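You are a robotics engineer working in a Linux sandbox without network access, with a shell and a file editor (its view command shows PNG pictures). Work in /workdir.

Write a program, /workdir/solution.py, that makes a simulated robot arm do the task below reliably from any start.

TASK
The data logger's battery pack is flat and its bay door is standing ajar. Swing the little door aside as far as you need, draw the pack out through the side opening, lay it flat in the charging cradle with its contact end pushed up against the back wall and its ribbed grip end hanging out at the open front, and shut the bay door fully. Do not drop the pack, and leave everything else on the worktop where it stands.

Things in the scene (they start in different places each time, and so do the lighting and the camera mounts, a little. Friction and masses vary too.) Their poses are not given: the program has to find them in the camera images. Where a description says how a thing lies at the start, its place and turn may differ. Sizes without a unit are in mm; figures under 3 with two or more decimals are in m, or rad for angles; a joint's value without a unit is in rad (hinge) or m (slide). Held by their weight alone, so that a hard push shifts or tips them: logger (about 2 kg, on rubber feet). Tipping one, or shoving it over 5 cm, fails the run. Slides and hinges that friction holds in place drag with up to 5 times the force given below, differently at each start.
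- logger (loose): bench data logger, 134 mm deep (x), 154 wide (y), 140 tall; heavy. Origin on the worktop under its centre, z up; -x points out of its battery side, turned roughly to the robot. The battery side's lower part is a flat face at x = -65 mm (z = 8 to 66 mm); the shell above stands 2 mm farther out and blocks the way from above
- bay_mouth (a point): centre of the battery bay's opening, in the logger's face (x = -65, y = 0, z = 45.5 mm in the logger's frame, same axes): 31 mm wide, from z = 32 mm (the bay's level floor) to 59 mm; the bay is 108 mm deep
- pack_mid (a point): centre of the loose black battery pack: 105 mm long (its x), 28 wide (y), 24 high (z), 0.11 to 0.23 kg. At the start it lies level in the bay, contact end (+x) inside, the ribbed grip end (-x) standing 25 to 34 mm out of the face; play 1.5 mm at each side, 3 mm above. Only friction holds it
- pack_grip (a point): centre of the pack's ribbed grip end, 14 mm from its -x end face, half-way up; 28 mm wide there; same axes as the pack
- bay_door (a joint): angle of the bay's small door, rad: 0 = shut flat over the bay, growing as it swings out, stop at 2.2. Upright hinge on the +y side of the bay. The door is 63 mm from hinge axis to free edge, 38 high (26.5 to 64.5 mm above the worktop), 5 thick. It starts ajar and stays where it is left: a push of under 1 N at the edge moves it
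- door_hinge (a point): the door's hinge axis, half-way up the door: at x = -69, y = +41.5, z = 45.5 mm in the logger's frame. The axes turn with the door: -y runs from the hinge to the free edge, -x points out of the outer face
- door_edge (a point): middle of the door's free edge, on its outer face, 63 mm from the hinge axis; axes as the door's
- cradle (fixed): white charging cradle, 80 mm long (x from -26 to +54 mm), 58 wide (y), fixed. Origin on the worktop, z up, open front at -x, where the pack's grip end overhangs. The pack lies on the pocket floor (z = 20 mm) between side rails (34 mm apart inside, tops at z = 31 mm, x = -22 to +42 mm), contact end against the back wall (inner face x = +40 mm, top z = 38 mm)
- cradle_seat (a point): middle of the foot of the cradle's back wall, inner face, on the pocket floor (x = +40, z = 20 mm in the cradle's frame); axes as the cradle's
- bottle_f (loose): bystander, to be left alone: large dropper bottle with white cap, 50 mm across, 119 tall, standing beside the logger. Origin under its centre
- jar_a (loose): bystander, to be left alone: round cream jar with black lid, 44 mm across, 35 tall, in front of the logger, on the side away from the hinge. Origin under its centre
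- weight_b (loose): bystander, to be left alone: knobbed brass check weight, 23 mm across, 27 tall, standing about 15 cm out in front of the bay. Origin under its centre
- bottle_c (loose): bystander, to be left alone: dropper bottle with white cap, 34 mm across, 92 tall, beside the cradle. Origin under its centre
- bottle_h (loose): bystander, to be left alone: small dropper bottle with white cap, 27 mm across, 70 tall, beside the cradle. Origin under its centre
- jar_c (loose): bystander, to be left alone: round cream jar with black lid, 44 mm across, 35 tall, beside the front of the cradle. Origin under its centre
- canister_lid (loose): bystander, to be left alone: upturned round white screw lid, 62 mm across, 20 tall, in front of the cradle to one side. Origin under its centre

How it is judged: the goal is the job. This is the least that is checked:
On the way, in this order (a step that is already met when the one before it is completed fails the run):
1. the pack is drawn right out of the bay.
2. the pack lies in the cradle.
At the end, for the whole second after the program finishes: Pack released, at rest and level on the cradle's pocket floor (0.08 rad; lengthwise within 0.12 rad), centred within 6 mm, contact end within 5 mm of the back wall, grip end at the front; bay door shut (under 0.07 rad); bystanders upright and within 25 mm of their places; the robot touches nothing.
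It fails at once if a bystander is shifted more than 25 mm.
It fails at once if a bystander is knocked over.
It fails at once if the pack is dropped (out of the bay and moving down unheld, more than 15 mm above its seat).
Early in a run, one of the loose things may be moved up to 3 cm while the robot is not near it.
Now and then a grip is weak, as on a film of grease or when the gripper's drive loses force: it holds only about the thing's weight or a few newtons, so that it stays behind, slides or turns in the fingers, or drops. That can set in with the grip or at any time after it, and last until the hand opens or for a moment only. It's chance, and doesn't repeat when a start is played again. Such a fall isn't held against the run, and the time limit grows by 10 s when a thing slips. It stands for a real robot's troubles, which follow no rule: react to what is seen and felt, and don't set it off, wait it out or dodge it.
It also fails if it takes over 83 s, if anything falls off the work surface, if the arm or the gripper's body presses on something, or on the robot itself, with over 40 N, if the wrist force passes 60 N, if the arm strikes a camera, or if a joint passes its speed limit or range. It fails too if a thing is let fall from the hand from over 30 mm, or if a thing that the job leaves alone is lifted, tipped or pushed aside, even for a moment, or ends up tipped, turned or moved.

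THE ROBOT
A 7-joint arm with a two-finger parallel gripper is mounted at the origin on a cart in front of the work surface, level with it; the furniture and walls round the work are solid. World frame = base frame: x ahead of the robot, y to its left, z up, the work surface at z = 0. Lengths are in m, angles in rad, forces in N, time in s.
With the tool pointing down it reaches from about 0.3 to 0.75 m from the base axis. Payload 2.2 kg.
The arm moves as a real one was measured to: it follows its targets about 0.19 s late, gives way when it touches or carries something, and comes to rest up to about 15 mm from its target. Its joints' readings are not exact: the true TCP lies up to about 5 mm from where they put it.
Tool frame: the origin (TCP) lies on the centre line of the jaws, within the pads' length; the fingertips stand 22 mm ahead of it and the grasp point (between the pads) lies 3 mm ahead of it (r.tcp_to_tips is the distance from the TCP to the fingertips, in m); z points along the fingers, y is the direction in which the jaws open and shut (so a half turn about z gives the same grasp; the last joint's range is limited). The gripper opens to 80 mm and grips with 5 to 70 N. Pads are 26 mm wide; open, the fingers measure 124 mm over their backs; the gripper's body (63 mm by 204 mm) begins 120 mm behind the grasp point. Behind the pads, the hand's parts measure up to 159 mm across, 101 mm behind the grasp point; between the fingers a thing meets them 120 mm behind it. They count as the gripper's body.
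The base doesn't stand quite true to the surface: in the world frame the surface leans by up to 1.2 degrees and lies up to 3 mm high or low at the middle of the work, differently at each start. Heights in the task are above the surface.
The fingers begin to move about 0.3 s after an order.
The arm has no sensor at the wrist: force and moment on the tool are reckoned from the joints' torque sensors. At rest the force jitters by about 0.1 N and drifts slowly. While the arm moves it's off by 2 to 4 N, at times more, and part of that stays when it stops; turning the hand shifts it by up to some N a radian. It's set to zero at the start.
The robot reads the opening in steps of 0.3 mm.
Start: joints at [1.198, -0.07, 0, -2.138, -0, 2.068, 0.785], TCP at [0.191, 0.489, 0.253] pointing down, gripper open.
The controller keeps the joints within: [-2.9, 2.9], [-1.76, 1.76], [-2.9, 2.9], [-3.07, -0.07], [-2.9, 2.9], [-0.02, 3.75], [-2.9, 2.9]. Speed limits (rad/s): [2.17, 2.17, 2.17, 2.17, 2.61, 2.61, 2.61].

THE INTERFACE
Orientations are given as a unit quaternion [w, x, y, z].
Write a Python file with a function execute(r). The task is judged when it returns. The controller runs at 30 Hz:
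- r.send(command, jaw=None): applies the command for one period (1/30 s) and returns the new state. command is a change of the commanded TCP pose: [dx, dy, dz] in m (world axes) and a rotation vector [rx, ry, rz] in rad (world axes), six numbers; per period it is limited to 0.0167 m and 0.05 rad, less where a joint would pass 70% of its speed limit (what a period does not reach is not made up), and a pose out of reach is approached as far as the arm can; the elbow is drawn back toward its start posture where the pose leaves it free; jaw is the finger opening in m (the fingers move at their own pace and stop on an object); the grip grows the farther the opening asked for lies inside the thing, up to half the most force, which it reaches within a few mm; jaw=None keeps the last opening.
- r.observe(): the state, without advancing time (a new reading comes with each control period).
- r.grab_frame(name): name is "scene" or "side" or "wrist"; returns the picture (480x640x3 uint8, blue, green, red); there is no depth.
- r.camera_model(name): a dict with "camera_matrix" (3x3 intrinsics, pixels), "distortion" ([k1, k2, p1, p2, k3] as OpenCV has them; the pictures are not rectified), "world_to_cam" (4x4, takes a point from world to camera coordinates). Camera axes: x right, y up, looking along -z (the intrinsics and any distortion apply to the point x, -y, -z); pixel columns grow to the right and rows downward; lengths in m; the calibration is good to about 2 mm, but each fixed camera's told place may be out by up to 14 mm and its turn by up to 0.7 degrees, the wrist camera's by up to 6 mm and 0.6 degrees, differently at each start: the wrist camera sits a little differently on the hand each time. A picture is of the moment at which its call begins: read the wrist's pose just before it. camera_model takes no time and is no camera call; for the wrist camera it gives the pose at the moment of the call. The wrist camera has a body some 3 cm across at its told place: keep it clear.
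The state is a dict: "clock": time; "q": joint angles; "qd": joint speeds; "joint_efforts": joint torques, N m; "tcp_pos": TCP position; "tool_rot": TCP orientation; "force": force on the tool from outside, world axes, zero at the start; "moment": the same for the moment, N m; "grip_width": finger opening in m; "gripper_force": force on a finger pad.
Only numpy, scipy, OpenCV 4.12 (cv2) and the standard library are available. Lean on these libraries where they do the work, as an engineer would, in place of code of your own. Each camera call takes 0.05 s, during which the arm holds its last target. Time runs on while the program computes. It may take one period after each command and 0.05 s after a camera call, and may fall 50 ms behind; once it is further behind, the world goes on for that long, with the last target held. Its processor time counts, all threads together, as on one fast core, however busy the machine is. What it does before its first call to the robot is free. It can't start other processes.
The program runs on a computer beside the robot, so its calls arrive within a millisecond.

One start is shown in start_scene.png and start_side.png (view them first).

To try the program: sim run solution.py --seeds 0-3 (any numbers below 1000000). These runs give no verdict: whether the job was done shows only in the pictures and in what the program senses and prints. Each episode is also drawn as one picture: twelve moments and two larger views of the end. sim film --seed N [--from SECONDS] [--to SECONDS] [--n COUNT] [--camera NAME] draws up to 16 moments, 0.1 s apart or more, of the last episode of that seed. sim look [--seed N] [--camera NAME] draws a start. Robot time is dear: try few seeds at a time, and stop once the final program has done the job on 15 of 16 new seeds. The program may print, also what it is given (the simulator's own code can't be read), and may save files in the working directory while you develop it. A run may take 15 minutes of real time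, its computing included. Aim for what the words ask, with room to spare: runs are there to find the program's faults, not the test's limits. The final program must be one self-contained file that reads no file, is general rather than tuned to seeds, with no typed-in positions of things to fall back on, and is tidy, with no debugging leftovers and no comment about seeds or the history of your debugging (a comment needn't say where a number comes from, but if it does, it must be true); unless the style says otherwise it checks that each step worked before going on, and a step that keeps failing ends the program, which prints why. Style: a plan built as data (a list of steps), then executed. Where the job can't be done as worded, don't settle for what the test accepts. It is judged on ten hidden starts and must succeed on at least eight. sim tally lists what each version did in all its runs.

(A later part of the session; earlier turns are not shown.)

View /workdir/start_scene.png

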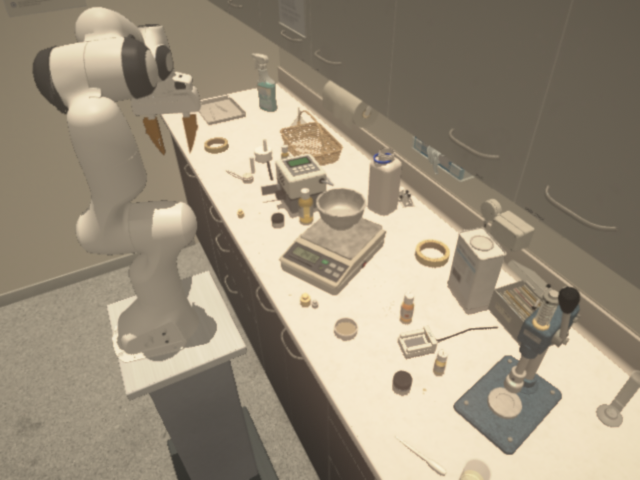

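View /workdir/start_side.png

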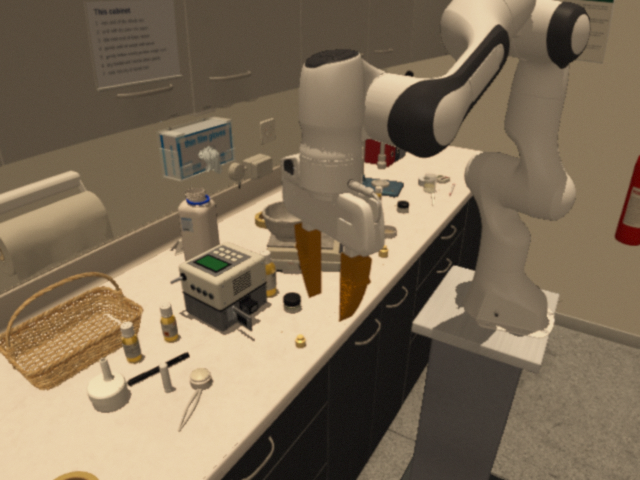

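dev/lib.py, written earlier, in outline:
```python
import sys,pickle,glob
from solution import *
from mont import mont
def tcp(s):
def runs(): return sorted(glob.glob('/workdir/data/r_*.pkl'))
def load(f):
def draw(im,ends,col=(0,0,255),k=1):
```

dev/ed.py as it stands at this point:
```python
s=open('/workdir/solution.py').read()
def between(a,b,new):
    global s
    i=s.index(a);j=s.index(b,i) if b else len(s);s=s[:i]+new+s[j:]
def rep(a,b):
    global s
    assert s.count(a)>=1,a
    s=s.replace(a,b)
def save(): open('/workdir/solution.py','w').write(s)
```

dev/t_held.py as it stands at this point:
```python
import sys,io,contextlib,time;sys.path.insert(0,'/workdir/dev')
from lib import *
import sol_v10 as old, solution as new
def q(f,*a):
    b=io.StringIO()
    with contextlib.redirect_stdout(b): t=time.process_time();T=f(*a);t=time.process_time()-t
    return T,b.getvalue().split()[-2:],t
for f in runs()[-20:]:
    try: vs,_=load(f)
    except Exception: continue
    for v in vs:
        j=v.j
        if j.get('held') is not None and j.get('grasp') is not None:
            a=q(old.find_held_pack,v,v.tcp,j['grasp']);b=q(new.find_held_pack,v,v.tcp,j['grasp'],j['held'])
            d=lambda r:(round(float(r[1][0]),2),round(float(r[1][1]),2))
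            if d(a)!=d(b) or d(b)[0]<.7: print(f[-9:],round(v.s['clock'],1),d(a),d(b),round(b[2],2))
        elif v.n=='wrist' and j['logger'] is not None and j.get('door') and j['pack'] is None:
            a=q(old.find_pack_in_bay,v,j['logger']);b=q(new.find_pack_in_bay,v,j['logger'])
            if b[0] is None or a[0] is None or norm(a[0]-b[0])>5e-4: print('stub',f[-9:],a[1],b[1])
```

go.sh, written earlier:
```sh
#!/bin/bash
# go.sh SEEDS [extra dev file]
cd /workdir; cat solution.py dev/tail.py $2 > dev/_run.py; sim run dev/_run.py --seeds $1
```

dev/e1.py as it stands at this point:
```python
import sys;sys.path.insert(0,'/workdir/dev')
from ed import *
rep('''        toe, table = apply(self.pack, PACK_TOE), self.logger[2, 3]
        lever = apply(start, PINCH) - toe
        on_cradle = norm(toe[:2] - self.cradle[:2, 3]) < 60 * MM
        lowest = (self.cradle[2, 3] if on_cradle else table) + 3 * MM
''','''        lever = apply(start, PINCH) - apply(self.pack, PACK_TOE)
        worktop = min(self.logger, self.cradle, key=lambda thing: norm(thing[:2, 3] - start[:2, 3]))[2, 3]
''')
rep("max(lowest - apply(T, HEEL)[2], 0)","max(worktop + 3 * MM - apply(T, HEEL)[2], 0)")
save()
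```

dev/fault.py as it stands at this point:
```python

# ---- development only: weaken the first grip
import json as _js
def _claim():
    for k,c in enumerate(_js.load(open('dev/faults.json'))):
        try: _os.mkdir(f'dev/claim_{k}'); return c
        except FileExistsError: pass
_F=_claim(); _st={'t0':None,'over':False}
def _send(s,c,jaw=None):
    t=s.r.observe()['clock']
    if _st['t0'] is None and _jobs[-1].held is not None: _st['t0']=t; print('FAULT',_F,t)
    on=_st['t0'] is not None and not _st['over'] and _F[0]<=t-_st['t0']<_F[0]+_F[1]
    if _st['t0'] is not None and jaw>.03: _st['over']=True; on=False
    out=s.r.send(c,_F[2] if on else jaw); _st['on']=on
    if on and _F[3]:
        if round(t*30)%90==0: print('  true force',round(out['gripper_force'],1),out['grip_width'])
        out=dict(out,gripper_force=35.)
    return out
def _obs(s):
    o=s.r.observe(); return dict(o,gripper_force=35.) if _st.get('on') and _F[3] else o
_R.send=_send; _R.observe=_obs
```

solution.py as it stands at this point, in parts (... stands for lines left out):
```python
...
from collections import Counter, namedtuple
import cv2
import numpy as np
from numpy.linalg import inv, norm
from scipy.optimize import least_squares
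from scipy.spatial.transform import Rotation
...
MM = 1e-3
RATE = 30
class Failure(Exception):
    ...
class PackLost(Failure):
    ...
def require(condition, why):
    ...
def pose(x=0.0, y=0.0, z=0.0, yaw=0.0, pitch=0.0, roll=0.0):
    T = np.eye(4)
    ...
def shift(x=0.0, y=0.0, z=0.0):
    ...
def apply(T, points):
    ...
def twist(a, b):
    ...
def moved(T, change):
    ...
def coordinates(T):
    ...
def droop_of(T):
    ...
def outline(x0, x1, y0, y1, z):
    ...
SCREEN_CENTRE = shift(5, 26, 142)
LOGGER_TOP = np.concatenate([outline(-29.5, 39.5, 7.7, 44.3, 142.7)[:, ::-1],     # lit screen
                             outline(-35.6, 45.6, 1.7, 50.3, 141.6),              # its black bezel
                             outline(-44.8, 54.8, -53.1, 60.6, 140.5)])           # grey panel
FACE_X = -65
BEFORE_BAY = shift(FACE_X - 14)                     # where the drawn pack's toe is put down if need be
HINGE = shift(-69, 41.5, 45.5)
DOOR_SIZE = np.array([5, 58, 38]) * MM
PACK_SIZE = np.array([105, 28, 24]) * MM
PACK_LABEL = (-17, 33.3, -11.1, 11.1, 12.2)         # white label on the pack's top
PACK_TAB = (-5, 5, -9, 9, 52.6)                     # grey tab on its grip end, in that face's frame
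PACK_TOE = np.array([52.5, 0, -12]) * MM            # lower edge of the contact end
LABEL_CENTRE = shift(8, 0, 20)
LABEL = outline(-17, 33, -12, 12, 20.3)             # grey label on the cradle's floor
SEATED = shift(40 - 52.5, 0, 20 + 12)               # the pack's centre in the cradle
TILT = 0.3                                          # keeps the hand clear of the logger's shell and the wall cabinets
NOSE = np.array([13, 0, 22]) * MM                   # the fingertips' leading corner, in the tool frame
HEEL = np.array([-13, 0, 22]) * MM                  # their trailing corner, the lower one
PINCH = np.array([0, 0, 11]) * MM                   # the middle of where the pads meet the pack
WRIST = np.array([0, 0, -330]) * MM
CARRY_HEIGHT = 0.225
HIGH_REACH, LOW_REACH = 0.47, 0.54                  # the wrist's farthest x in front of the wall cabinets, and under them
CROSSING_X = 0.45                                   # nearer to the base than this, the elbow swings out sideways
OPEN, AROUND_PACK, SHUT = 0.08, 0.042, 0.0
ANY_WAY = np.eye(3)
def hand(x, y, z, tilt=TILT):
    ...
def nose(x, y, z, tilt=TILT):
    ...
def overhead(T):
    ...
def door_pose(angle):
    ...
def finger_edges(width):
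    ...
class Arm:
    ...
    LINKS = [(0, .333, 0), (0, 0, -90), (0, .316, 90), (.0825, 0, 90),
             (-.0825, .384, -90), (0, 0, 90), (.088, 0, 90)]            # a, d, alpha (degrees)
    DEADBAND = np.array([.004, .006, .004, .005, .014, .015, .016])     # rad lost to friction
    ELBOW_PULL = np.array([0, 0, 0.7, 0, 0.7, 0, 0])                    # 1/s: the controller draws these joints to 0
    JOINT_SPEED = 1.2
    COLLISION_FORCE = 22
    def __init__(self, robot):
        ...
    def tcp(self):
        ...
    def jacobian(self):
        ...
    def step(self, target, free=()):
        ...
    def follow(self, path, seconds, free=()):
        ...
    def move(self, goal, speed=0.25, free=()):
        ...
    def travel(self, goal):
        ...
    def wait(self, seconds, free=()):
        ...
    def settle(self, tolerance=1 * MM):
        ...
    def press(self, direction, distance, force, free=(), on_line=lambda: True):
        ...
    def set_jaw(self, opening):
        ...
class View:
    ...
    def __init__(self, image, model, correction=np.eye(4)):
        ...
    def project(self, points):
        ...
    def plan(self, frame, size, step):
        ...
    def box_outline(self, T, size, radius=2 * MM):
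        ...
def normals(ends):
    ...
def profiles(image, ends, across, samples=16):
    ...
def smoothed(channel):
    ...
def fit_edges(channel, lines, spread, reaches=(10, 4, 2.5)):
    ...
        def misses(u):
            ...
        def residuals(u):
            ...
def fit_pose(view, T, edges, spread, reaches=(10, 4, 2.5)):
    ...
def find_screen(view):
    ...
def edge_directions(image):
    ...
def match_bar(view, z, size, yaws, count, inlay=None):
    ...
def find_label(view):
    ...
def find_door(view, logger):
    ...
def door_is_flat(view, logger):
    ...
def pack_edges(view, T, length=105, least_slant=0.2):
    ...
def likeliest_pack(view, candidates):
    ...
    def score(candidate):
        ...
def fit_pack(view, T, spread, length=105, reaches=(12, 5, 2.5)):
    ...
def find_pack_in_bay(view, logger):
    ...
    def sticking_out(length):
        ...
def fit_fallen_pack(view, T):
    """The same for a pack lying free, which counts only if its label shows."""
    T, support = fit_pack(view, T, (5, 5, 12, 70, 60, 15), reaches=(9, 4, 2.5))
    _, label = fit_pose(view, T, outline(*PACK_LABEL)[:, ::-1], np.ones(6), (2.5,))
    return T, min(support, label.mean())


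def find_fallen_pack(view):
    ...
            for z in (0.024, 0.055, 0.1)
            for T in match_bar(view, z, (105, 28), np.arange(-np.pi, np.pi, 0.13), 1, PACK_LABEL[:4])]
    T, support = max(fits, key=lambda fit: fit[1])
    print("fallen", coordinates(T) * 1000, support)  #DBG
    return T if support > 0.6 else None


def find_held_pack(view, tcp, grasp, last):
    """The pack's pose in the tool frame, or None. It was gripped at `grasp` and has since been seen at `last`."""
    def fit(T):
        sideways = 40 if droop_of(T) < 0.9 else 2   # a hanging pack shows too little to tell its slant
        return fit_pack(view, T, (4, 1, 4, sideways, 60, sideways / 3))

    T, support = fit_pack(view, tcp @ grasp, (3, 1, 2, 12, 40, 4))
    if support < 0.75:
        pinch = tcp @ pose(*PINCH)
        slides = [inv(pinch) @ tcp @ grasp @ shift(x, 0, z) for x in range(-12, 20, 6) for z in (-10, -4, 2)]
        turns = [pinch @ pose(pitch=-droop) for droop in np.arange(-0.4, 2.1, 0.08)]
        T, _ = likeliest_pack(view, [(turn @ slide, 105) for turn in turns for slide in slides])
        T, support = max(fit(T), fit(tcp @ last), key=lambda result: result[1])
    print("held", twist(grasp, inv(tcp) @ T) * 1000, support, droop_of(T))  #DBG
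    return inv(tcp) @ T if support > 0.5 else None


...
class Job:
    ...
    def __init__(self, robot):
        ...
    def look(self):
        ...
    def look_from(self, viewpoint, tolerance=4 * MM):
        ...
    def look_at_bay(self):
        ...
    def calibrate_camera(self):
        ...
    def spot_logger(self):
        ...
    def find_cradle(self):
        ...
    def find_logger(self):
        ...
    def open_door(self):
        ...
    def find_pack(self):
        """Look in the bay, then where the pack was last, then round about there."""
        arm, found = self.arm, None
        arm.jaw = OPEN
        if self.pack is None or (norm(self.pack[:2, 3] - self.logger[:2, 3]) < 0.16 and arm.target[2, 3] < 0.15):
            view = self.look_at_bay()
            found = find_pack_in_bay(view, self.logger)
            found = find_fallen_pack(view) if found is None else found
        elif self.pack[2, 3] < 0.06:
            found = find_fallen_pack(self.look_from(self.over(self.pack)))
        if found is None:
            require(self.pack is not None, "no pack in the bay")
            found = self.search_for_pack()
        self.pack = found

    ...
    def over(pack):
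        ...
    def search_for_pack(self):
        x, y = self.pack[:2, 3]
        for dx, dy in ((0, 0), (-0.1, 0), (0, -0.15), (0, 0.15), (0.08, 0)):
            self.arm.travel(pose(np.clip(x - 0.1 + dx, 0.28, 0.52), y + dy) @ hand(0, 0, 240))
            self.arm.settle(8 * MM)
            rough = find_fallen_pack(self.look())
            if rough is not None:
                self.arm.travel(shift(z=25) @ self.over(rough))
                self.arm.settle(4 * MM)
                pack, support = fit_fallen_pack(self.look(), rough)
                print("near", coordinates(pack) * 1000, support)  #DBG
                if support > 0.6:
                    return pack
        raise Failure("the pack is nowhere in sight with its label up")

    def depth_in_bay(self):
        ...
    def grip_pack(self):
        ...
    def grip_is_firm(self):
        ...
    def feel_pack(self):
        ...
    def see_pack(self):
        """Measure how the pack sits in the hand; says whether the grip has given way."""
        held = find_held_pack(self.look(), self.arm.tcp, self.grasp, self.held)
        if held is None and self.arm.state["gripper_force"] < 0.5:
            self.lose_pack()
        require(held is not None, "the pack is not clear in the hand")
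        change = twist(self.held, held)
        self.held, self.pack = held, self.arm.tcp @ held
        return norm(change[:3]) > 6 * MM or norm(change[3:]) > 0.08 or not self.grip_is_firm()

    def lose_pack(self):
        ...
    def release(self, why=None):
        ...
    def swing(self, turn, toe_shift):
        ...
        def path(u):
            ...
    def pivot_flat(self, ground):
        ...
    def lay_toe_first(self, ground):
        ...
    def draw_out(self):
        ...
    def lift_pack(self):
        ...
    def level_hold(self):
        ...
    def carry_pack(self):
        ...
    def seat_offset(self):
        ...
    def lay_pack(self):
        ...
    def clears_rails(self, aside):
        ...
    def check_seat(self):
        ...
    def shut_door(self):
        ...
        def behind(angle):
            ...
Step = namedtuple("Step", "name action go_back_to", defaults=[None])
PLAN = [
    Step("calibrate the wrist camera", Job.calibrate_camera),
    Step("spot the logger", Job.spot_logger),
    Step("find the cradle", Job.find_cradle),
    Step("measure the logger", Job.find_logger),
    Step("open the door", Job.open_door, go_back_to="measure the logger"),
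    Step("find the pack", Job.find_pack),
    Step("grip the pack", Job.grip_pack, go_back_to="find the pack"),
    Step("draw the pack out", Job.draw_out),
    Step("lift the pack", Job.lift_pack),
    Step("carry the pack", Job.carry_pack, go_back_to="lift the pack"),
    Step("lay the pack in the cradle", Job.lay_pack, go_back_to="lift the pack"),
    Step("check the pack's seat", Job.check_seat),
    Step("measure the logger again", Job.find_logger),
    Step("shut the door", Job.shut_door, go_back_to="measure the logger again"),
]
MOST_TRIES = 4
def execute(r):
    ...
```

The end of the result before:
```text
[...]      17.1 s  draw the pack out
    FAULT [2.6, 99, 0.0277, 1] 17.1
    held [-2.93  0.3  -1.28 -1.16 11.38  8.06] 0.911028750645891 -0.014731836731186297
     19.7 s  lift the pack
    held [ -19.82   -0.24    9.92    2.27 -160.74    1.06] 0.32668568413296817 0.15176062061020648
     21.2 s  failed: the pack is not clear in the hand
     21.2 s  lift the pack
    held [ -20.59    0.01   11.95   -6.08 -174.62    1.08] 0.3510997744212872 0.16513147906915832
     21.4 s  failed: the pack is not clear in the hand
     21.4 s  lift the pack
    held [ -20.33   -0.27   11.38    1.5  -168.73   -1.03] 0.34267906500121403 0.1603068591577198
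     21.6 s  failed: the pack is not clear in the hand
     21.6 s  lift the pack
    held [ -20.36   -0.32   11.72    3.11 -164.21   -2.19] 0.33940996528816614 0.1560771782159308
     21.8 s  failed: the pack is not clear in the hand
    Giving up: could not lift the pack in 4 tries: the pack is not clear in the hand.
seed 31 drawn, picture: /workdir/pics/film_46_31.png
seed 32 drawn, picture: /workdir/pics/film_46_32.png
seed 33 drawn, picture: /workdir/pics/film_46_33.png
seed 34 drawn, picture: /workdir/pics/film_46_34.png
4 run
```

```bash
cd /workdir && python3 - <<'E'
import sys;sys.path.insert(0,'dev')
from lib import *
ims=[]
for f,t0,n in (('data/r_1799216679.571_f1a4.pkl',11,6),('data/r_1799216679.853_2827.pkl',19,2),('data/r_1799216679.543_7b85.pkl',24,1)):
    vs,_=load(f)
    idx=[i for i,v in enumerate(vs) if v.s['clock']>t0][:n]
    ims+=[overlay(vs[i],vs[min(i+1,len(vs)-1)].j) for i in idx]
cv2.imwrite('pics/a.png',mont(ims,3))
E
```

View /workdir/pics/a.png

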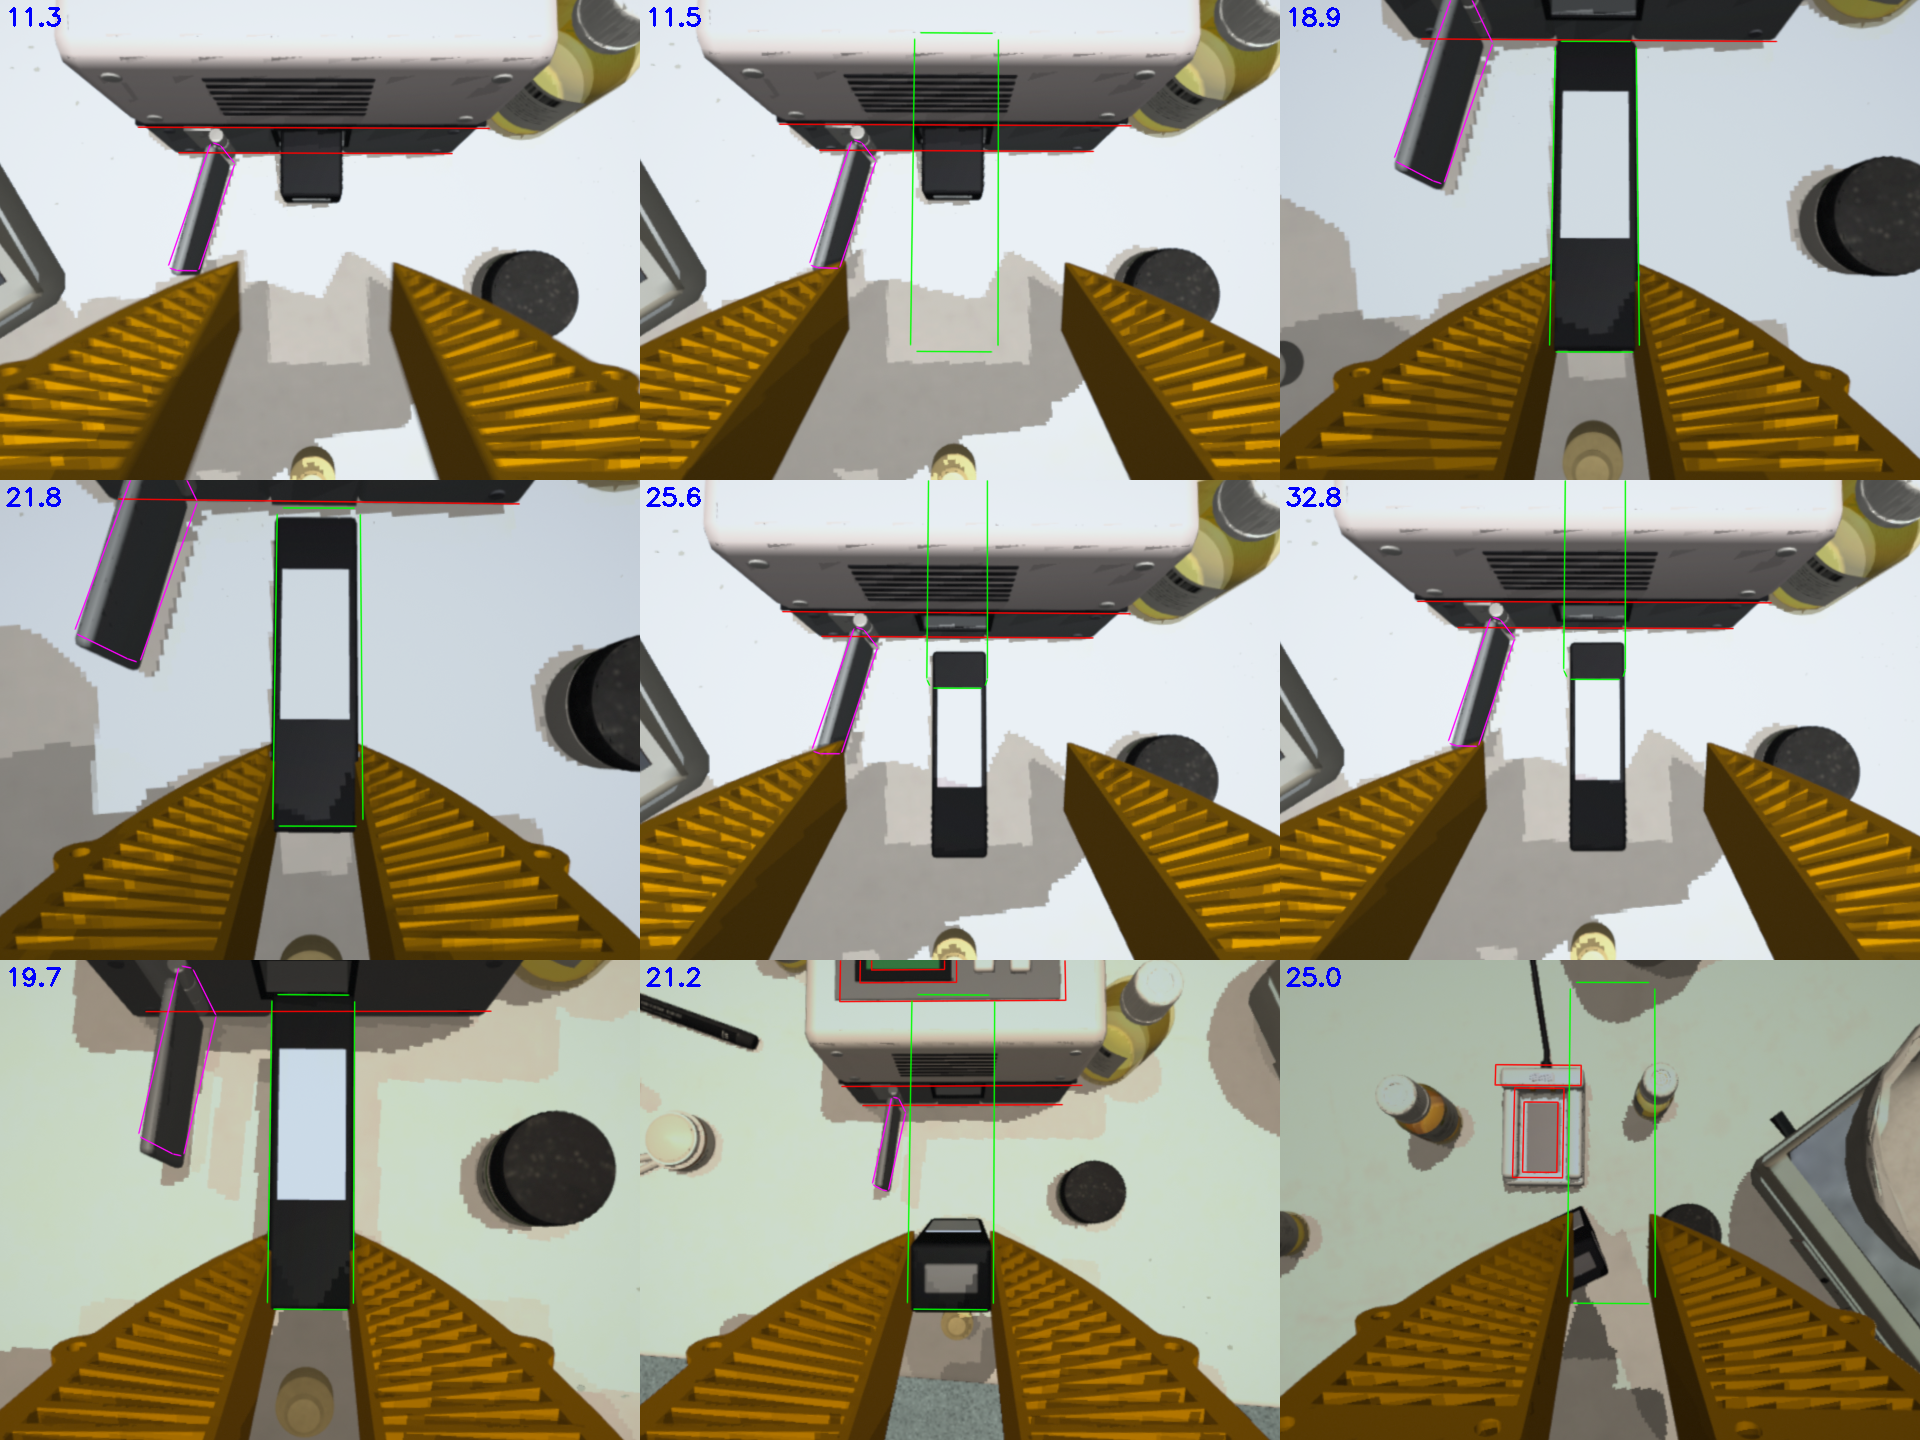

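```bash
cd /workdir && cp solution.py dev/sol_v11.py && cat > dev/e1.py <<'E'
import sys;sys.path.insert(0,'/workdir/dev')
from ed import *
between('def find_held_pack','    print("held"','''def find_held_pack(view, tcp, grasp):
    """The pack's pose in the tool frame, or None. Gripped at `grasp`, it may since have slid or turned in the pads."""
    pinch = tcp @ pose(*PINCH)
    slides = [inv(pinch) @ tcp @ grasp @ shift(x, 0, z) for x in range(-12, 20, 6) for z in (-10, -4, 2)]

    def fit_among(droops):
        T, _ = likeliest_pack(view, [(pinch @ pose(pitch=-droop) @ slide, 105) for droop in droops for slide in slides])
        sideways = 40 if droop_of(T) < 0.9 else 2   # a hanging pack shows too little to tell its slant
        return fit_pack(view, T, (4, 1, 4, sideways, 60, sideways / 3))

    T, support = fit_pack(view, tcp @ grasp, (3, 1, 2, 12, 40, 4))
    if support < 0.75:
        T, support = max(map(fit_among, np.linspace(-0.4, 2, 30).reshape(6, 5)), key=lambda fit: fit[1])
''')
rep("self.arm.tcp, self.grasp, self.held)","self.arm.tcp, self.grasp)")
rep('''            found = find_pack_in_bay(view, self.logger)
            found = find_fallen_pack(view) if found is None else found
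''','''            found = None if self.pack is None else find_fallen_pack(view)
            found = find_pack_in_bay(view, self.logger) if found is None else found
''')
rep('"""Look in the bay, then where the pack was last, then round about there."""','"""Look at the bay, or where the pack was last, and then round about there."""')
save()
E
python3 dev/e1.py; cat > dev/t_held.py <<'E'
import sys,io,contextlib,time;sys.path.insert(0,'/workdir/dev')
from lib import *
import sol_v11 as old, solution as new
def q(f,*a):
    b=io.StringIO()
    with contextlib.redirect_stdout(b): t=time.process_time();T=f(*a);t=time.process_time()-t
    return T,b.getvalue().replace(']',' ').split()[-2:],t
for f in runs()[-24:]:
    try: vs,_=load(f)
    except Exception: continue
    for v in vs:
        j=v.j
        if j.get('held') is not None:
            g=j.get('grasp'); 
            if g is None: g=[w.j['held'] for w in vs if w.j['held'] is not None][0]
            a=q(old.find_held_pack,v,v.tcp,g,j['held']);b=q(new.find_held_pack,v,v.tcp,g)
            d=lambda r:(round(float(r[1][0]),2),round(float(r[1][1]),2))
            if abs(d(a)[1]-d(b)[1])>.04 or d(b)[0]<.75: print(f[-9:],round(v.s['clock'],1),d(a),d(b),round(b[2],2))
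        elif v.n=='wrist' and j['logger'] is not None and j.get('door') and norm((j['logger']@hand(-145,0,120))[:3,3]-v.tcp[:3,3])<.01 and v.s['clock']<34:
            a=q(new.find_fallen_pack,v);b=q(new.find_pack_in_bay,v,j['logger'])
            print('   bay',f[-9:],round(v.s['clock'],1),'fallen',a[1][1][:4],'stub',b[1][0],b[1][1][:4])
E
python3 dev/t_held.py
```

```text
   bay 2.661.pkl 11.2 fallen 0.48 stub 25 0.96
   bay 9.063.pkl 11.6 fallen 0.51 stub 23 0.89
   bay 9.063.pkl 23.0 fallen 0.96 stub 17 0.08
   bay 9.094.pkl 12.8 fallen 0.5 stub 23 0.94
   bay 9.146.pkl 11.4 fallen 0.28 stub 27 0.96
   bay 9.154.pkl 11.8 fallen 0.26 stub 23 1.0
   bay 9.154.pkl 19.5 fallen 0.60 stub 59 1.0
   bay 8.407.pkl 11.7 fallen 0.35 stub 23 0.89
   bay 8.407.pkl 19.1 fallen 0.46 stub 23 0.93
   bay 8.473.pkl 11.5 fallen 0.18 stub 29 1.0
8.473.pkl 22.6 (0.12, -0.02) (0.32, 0.34) 0.21
8.473.pkl 24.5 (0.17, -0.73) (0.18, 0.27) 0.21
8.473.pkl 24.6 (0.16, -0.56) (0.32, 0.07) 0.2
8.473.pkl 26.4 (0.21, 1.41) (0.21, 0.92) 0.21
   bay 8.552.pkl 12.9 fallen 0.25 stub 25 1.0
8.552.pkl 23.8 (0.13, -0.02) (0.16, 0.74) 0.19
8.552.pkl 26.4 (0.13, -0.63) (0.28, 0.01) 0.19
8.552.pkl 26.5 (0.12, -0.61) (0.28, 0.02) 0.2
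8.552.pkl 28.6 (0.21, 1.39) (0.26, 1.03) 0.2
   bay _7743.pkl 12.8 fallen 0.19 stub 29 1.0
_7743.pkl 24.2 (0.27, 0.01) (0.99, 1.59) 0.19
_7743.pkl 25.8 (0.96, 1.72) (1.0, 1.58) 0.2
_7743.pkl 25.8 (0.96, 1.72) (0.99, 1.59) 0.19
_7743.pkl 27.0 (0.96, 1.52) (0.97, 1.39) 0.2
_7743.pkl 29.4 (0.99, 1.39) (0.99, 1.46) 0.2
   bay _83ce.pkl 14.4 fallen 0.53 stub 23 0.89
_83ce.pkl 25.8 (0.6, 1.34) (0.69, 1.65) 0.19
_83ce.pkl 27.3 (0.49, 1.35) (0.7, 1.66) 0.19
_83ce.pkl 27.3 (0.49, 1.52) (0.71, 1.66) 0.19
_83ce.pkl 28.1 (0.54, 1.34) (0.7, 1.65) 0.19
_83ce.pkl 28.3 (0.51, 1.33) (0.7, 1.65) 0.19
_83ce.pkl 29.6 (0.55, 1.35) (0.7, 1.66) 0.19
_83ce.pkl 29.7 (0.53, 1.35) (0.7, 1.66) 0.19
_83ce.pkl 30.9 (0.45, 1.06) (0.71, 1.46) 0.19
_83ce.pkl 34.2 (0.43, 1.65) (0.78, 1.39) 0.2
_83ce.pkl 35.6 (0.46, 1.67) (0.77, 1.4) 0.19
_83ce.pkl 36.8 (0.42, 1.06) (0.78, 1.2) 0.19
_83ce.pkl 41.5 (0.56, 1.34) (0.79, 1.4) 0.19
_83ce.pkl 42.8 (0.43, 1.07) (0.77, 1.2) 0.2
_83ce.pkl 48.9 (0.42, 1.07) (0.76, 1.2) 0.19
   bay _df60.pkl 11.8 fallen 0.53 stub 25 0.96
   bay _df60.pkl 21.1 fallen 1.0 stub 79 0.06
   bay _9072.pkl 13.4 fallen 0.27 stub 27 0.96
_9072.pkl 20.6 (0.26, 0.2) (0.98, 1.69) 0.19
_9072.pkl 22.3 (0.87, 1.36) (0.97, 1.5) 0.19
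_9072.pkl 24.6 (0.89, 1.36) (0.97, 1.49) 0.18
   bay _8616.pkl 13.0 fallen 0.5 stub 25 0.91
   bay _d563.pkl 11.5 fallen 0.38 stub 21 0.94
   bay _dff2.pkl 10.9 fallen 0.28 stub 25 0.88
   bay _4a18.pkl 12.6 fallen 0.31 stub 29 1.0
   bay _2c74.pkl 12.6 fallen 0.28 stub 27 1.0
   bay _9e9b.pkl 11.5 fallen 0.35 stub 27 1.0
_9e9b.pkl 24.0 (1.0, 1.58) (0.99, 1.67) 0.19
_9e9b.pkl 25.4 (0.91, 1.38) (0.97, 1.46) 0.19
_9e9b.pkl 27.8 (0.97, 1.38) (0.97, 1.52) 0.19
_9e9b.pkl 44.0 (0.72, 1.26) (1.0, 1.54) 0.18
_9e9b.pkl 45.1 (0.99, 1.59) (1.0, 1.68) 0.17
_9e9b.pkl 46.2 (0.9, 1.61) (1.0, 1.72) 0.17
_9e9b.pkl 46.2 (1.0, 1.61) (1.0, 1.71) 0.17
_9e9b.pkl 47.5 (0.83, 1.4) (1.0, 1.54) 0.17
_9e9b.pkl 50.0 (0.83, 1.4) (1.0, 1.54) 0.17
_9e9b.pkl 55.6 (0.29, 1.89) (0.41, 0.72) 0.18
_9e9b.pkl 57.4 (0.31, 1.92) (0.45, 0.64) 0.18
_9e9b.pkl 57.5 (0.32, 1.92) (0.49, 0.2) 0.19
_9e9b.pkl 57.7 (0.3, 1.87) (0.46, 0.2) 0.18
_9e9b.pkl 57.9 (0.3, 1.92) (0.46, 0.66) 0.19
   bay _0ce1.pkl 12.5 fallen 0.17 stub 29 0.68
   bay _4492.pkl 14.8 fallen 0.51 stub 29 1.0
_4492.pkl 32.6 (0.97, 1.54) (0.76, 1.35) 0.18
   bay _7b85.pkl 14.8 fallen 0.51 stub 29 1.0
_7b85.pkl 25.0 (0.14, 1.54) (0.18, 0.86) 0.18
_7b85.pkl 25.2 (0.15, -0.02) (0.15, 0.62) 0.19
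_7b85.pkl 25.4 (0.14, -0.09) (0.14, 0.75) 0.18
_7b85.pkl 25.7 (0.15, -0.0) (0.15, 0.62) 0.19
_7b85.pkl 25.9 (0.16, 0.02) (0.13, 1.7) 0.18
   bay _f1a4.pkl 11.5 fallen 0.35 stub 27 1.0
   bay _f1a4.pkl 25.6 fallen 1.0 stub 27 0.55
   bay _f1a4.pkl 32.8 fallen 1.0 stub 25 0.60
   bay _d1c1.pkl 11.1 fallen 0.39 stub 27 0.98
   bay _2827.pkl 13.0 fallen 0.27 stub 23 0.93
_2827.pkl 21.2 (0.33, 0.15) (1.0, 1.45) 0.18
_2827.pkl 21.4 (0.35, 0.17) (1.0, 1.45) 0.17
_2827.pkl 21.6 (0.34, 0.16) (1.0, 1.45) 0.17
_2827.pkl 21.8 (0.34, 0.16) (1.0, 1.45) 0.17
```

```bash
cd /workdir && cat > dev/e1.py <<'E'
import sys;sys.path.insert(0,'/workdir/dev')
from ed import *
rep('''    """The same for a pack lying free, which counts only if its label shows."""''','''    """The refined pose of the pack lying free with its label up; None if the picture does not bear it out."""''')
between("    return T, min(support, label.mean())","def find_held_pack",'''    print("fallen", coordinates(T) * 1000, support, label.mean())  #DBG
    return T if min(support, label.mean()) > 0.72 else None


def find_fallen_pack(view):
    """The pose of the pack lying on the worktop or on something low, or None."""
    for z in (0.024, 0.055, 0.1):
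        for T in match_bar(view, z, (105, 28), np.arange(-np.pi, np.pi, 0.13), 1, PACK_LABEL[:4]):
            T = fit_fallen_pack(view, T @ shift(z=-12))
            if T is not None:
                return T
    return None


''')
rep('''                pack, support = fit_fallen_pack(self.look(), rough)
                print("near", coordinates(pack) * 1000, support)  #DBG
                if support > 0.6:
''','''                pack = fit_fallen_pack(self.look(), rough)
                if pack is not None:
''')
save()
f=open('/workdir/dev/fault.py').read()
f=f.replace("_st['on']=on\n","_st['on']=on\n    _st['n']=_st.get('n',0)+1 if on and out['gripper_force']<0.02 else 0\n    if _st['n']>12: _st['over']=True; print('FAULT over: empty',t)\n")
open('/workdir/dev/fault.py','w').write(f)
E
python3 dev/e1.py; rm -rf dev/claim_*; echo '[[5.2,99,0.02765,1],[7,99,0.02765,1],[2.0,99,0.02765,1],[2.6,99,0.0277,1]]' > dev/faults.json; dev/go.sh 32,34-36 dev/fault.py | grep -v -E "calibrate|spot the|qmin|^    logger"
```

```text
seed 32: ran (75.41 s, 0.92 s of it while the program computed)
  peaks (forces smoothed over 0.04 s; joint_speed as a share of its limit): {'wrist_N': 7.78, 'joint_speed': 0.51}
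  printed:
    data/r_1799216850.827_088c.pkl
      0.0 s  find the cradle
    cradle [486.6  301.35   9.73 103.37  -0.02  -0.  ]
      2.6 s  measure the logger
      5.6 s  open the door
    door 1.8800000000000012 0.3494089091537935
     11.3 s  find the pack
    stub [-43.37   1.29  44.36   1.25   0.24  -0.09] 27 1.0
     11.5 s  grip the pack
    grip 0.026025 34.95826452970505 [  37.83    0.     21.45    0.87 -301.07 3141.19]
     16.5 s  draw the pack out
    FAULT [5.2, 99, 0.02765, 1] 16.5167
     18.1 s  failed: the grip has weakened
     18.1 s  find the pack
    fallen [  335.34  -391.67     1.26 -1490.43   -90.95    17.58] 0.28737067285878964 0.40625
    fallen [ 498.7  -326.18   33.   1487.82   42.28    2.07] 0.2654316732590984 0.375
    fallen [ 484.79 -301.24   86.72 1508.64    9.62  -19.42] 0.27615756382567314 0.265625
    stub [-43.35   0.59  44.38   1.13   0.23  -0.1 ] 27 1.0
     19.1 s  grip the pack
    grip 0.025678 34.97610457241535 [   38.18     0.      21.51     1.35  -301.26 -3141.54]
     24.9 s  draw the pack out
    held [  0.61  -0.45  -2.56   2.75  -5.85 -14.04] 0.9363660044991182 0.0010738293294651627
     27.4 s  lift the pack
    held [  -2.41   -0.02    5.57    2.72 -177.92   -0.02] 0.8866978100413593 0.15985730145442895
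    held [  0.01   0.09  -0.92   2.3  -25.22   1.23] 0.9045575788143595 -0.09450678053493695
    held [  2.66   0.11 -12.29  -1.9  265.25   0.18] 0.8725526877311187 -0.38985142347125223
     38.5 s  failed: the pack has slipped in the fingers
     38.5 s  find the pack
    fallen [ 430.97 -266.23   13.99 -258.49  -25.65    3.01] 1.0 1.0
     39.5 s  grip the pack
    grip 0.025678 34.95747370346109 [  29.79    0.     17.57    0.81 -149.22 3141.13]
     44.2 s  draw the pack out
    held [  0.53  -0.46  -0.11   0.37  -5.68 -16.67] 0.888907625848853 -0.01935350080557479
     44.8 s  lift the pack
    held [  0.54  -0.46   0.16   4.24  -7.27 -15.  ] 0.8730286089212832 -0.021791425663265043
     46.4 s  carry the pack
    held [  0.51  -0.45   0.03   1.51 -11.7  -14.89] 0.9047558830029091 -0.1369346517444141
    cradle [-2.98  0.57 -2.79  1.39  0.03  0.  ] [0.94 1.   0.94 1.  ]
    held [  0.51  -0.4    0.05   1.23 -11.29 -14.22] 0.9047572765230232 -0.13788762835094973
     51.1 s  lay the pack in the cradle
    held [  0.51  -0.39   0.03   1.22 -11.88 -13.91] 0.8730127445965906 0.0021057463150622956
    held [  0.62  -0.31  -0.56  -0.77  12.51 -13.46] 0.8889883991006848 -0.028483450832691888
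    down True [ -5.86   0.44  -4.37  -4.23 -28.49   1.32]
    fwd True [  0.53  -0.69   1.     0.19 -20.48  -4.6 ]
     58.6 s  check the pack's seat
    seated [ 0.07  2.    0.75 -0.24 -9.53 -4.93] 1.0
     60.8 s  measure the logger again
     65.0 s  shut the door
    door 1.8800000000000012 0.33941193188155183
    shut True -70.26842655478099
    flat [-0.88 -0.   -1.34  6.57 -0.19  0.01] [1. 1.]
    The pack is in the cradle and the door is shut.
seed 34: ran (65.6 s, 0.58 s of it while the program computed)
  peaks (forces smoothed over 0.04 s; joint_speed as a share of its limit): {'wrist_N': 8.35, 'joint_speed': 0.37}
  printed:
    data/r_1799216850.875_bbe1.pkl
      0.0 s  find the cradle
    cradle [ 520.29 -280.91   -2.7   224.22    0.03   -0.02]
      3.8 s  measure the logger
      7.2 s  open the door
    door 1.7800000000000011 0.2871924954836686
     12.7 s  find the pack
    stub [-38.14   2.48  45.23   0.68   0.06  -0.12] 23 0.932751246580836
     12.9 s  grip the pack
    grip 0.026025 34.98296314286506 [   44.5      0.      22.66     0.44  -299.99 -3140.69]
     17.1 s  draw the pack out
    FAULT [7, 99, 0.02765, 1] 17.1
    held [-2.56  0.36 -1.95 -3.68 32.69  6.35] 0.8958733394344773 -0.03665898634955224
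     19.7 s  lift the pack
    held [  -5.83    0.07    6.28    3.73 -167.98    5.11] 0.9031406723762276 0.15908601649761459
    held [ -3.36   0.18  -0.46   0.3  -11.61   4.95] 0.9681786320112155 -0.0993811546256965
      true force 3.1 0.02776
    held [  -6.71    0.25    6.5     0.82 -119.74    3.93] 0.9682374435199347 0.004520907115770319
     30.6 s  failed: the pack has slipped in the fingers
     30.6 s  find the pack
    fallen [418.39 364.38  12.97  97.89 -14.85   4.56] 1.0 1.0
     31.9 s  grip the pack
    grip 0.025678 34.99804951250553 [   30.18     0.      18.01     0.56  -149.28 -3141.32]
     35.5 s  draw the pack out
     35.5 s  lift the pack
    held [-0.71  0.18  0.7   0.52 -3.83  1.47] 0.8730539130880652 -0.01633980211452859
     37.1 s  carry the pack
    held [-0.72  0.04  0.73 -0.02 -3.26  1.08] 0.8571881966086258 -0.14450338192051812
    cradle [ 0.68  2.89 -0.77  0.18  0.08  0.02] [1.   1.   0.94 1.  ]
    held [-0.71 -0.03  0.67 -0.24 -3.43  3.01] 0.8730560146845989 -0.14853614117166364
     42.4 s  lay the pack in the cradle
    held [-0.7  -0.04  0.67  0.21 -2.87  3.55] 0.8889281693784481 0.0017237830889784782
    held [-0.64 -0.07  0.2  -0.08 13.42  5.68] 0.8731566049319489 -0.01838307773882109
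    down True [ -6.12  -0.61   0.49  -1.91 -18.5   -2.78]
    fwd True [  2.42   0.66   0.23  -2.66 -11.78   2.61]
     49.0 s  check the pack's seat
    seated [ 1.04 -1.75  0.59  4.29 10.17  0.95] 0.9840847493070843
     50.4 s  measure the logger again
     54.9 s  shut the door
    door 1.680000000000001 0.2602253489032225
    shut True -71.5171511826911
    flat [-0.59  0.   -5.65  2.76 -0.99  0.04] [1.   0.81]
    The pack is in the cradle and the door is shut.
seed 35: ran (63.11 s, 1.01 s of it while the program computed)
  peaks (forces smoothed over 0.04 s; joint_speed as a share of its limit): {'wrist_N': 6.06, 'joint_speed': 0.36}
  printed:
    data/r_1799216851.070_0880.pkl
      0.0 s  find the cradle
    cradle [553.98 316.35  10.08 233.3   -0.09  -0.01]
      2.6 s  measure the logger
      5.6 s  open the door
    door 1.7600000000000011 0.32362370075299657
     10.9 s  find the pack
    stub [-36.48   1.76  45.62   0.01   0.09   0.02] 21 0.9517257006709724
     11.2 s  grip the pack
    grip 0.025678 34.99146670103073 [  45.2     0.     23.17   -0.01 -301.63 3139.95]
     14.6 s  draw the pack out
    FAULT [2.6, 99, 0.0277, 1] 14.55
    held [-1.59 -0.22 -2.5   2.6  -0.68 -3.94] 0.9681858822481164 0.008341772258416414
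     17.1 s  lift the pack
      true force 2.4 0.02776
    held [  -44.19    -0.05    34.12     0.95 -1288.19    -0.82] 1.0 1.282830883548349
    held [  -44.36    -0.07    34.04     1.1  -1291.92    -0.92] 1.0 1.1999711780267448
    held [  -43.94    -0.2     33.93     3.55 -1281.73    -2.61] 0.9871501571875985 1.1841336420087725
    held [ -18.6    -0.29   23.31    8.84 -648.69   -1.52] 0.9861000724084668 0.5520855206290574
      true force 2.6 0.02776
     28.9 s  failed: the pack has slipped in the fingers
     28.9 s  find the pack
    fallen [ 418.72 -275.7    10.28  247.86   -0.27    2.98] 1.0 1.0
     30.1 s  grip the pack
    grip 0.026025 34.86193835735321 [  30.39    0.     17.97   -0.6  -149.04 3141.54]
     33.7 s  draw the pack out
     33.7 s  lift the pack
    held [  1.75  -0.53   0.04   2.26   8.59 -14.13] 0.8730675456455942 -0.015157512484353552
     35.3 s  carry the pack
    held [  1.73  -0.46   0.     1.84  11.28 -14.01] 0.8730816945097821 -0.16125070548549
    cradle [-2.18  0.23 -3.09  1.97  0.02  0.02] [1. 1. 1. 1.]
    held [  1.71  -0.43  -0.1    1.97   9.05 -13.98] 0.8730713847666194 -0.16037953363372714
     40.0 s  lay the pack in the cradle
    held [  1.85  -0.44  -0.3    2.33  17.43 -14.33] 0.8731144450797573 -0.00859267439452601
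    held [ 1.86 -0.24 -0.96  0.05 37.74 -7.67] 0.8573858108759219 -0.024461703499569717
    down True [ -5.22   0.67  -2.34  -6.82 -24.39   0.82]
    fwd True [  0.55  -1.1    0.51  -6.82 -13.61  -4.21]
     46.7 s  check the pack's seat
    seated [  0.33   0.96   0.34  -6.93 -13.7   -4.42] 1.0
     48.7 s  measure the logger again
     53.0 s  shut the door
    door 1.7600000000000011 0.30074585877022647
    shut True -71.29457615925966
    flat [ 0.73 -0.   -4.12 -6.58 -0.78  0.03] [1. 1.]
    The pack is in the cradle and the door is shut.
seed 36: ran (49.91 s, 0.06 s of it while the program computed)
  peaks (forces smoothed over 0.04 s; joint_speed as a share of its limit): {'wrist_N': 6.6, 'joint_speed': 0.49}
  printed:
    data/r_1799216851.047_686b.pkl
      0.0 s  find the cradle
    cradle [ 583.42 -312.53    2.43  214.91   -0.     -0.01]
      3.9 s  measure the logger
      7.5 s  open the door
    door 1.9000000000000012 0.2831165539674241
     13.0 s  find the pack
    stub [-48.12   1.8   44.68   1.17   0.22   0.06] 31 0.9588251433461759
     13.2 s  grip the pack
    grip 0.026025 34.96551909977825 [   35.56     0.      19.86    -0.02  -299.63 -3140.4 ]
     17.3 s  draw the pack out
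    FAULT [2.0, 99, 0.02765, 1] 17.2917
    held [-0.77  0.5  -1.87 -1.61  2.39 10.56] 0.9363417383886935 -0.0038686215268204107
     19.6 s  lift the pack
      true force 3.9 0.02776
    held [-0.84  0.62 -1.45 -4.36 -8.99 15.44] 1.0 0.0001414711829228312
     21.1 s  carry the pack
      true force 3.9 0.02776
    held [ -0.88   0.55  -1.38  -4.76 -11.79  12.5 ] 1.0 0.017224804092968615
    cradle [-0.73  2.    0.51 -2.83  0.04  0.  ] [1.   1.   1.   0.94]
    held [ -0.87   0.57  -1.5   -5.52 -12.79  11.64] 0.9681692037295332 0.011213888047279184
     26.5 s  lay the pack in the cradle
      true force 3.9 0.02776
    held [ -0.9    0.58  -1.49  -6.06 -13.48  12.65] 1.0 0.00013624910278026145
      true force 3.9 0.02776
    held [-0.68  0.47 -2.04 -2.53 10.25 14.51] 0.9840823104846262 -0.02498842976620873
    down True [ -6.39  -0.63  -0.17  -0.81 -25.03   0.31]
    fwd True [  1.95   1.09   0.84  -1.62 -20.75   5.77]
     33.3 s  check the pack's seat
    seated [ 1.68  0.04 -0.14  7.01  7.59  4.37] 1.0
     34.5 s  measure the logger again
     39.0 s  shut the door
    door 1.8800000000000012 0.30491729382150645
    shut True -74.67294487800665
    flat [-1.9  -0.   -4.3  13.89 -0.67  0.03] [1. 1.]
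    The pack is in the cradle and the door is shut.
seed 32 drawn, picture: /workdir/pics/film_50_32.png
seed 34 drawn, picture: /workdir/pics/film_50_34.png
seed 35 drawn, picture: /workdir/pics/film_50_35.png
seed 36 drawn, picture: /workdir/pics/film_50_36.png
4 run
```

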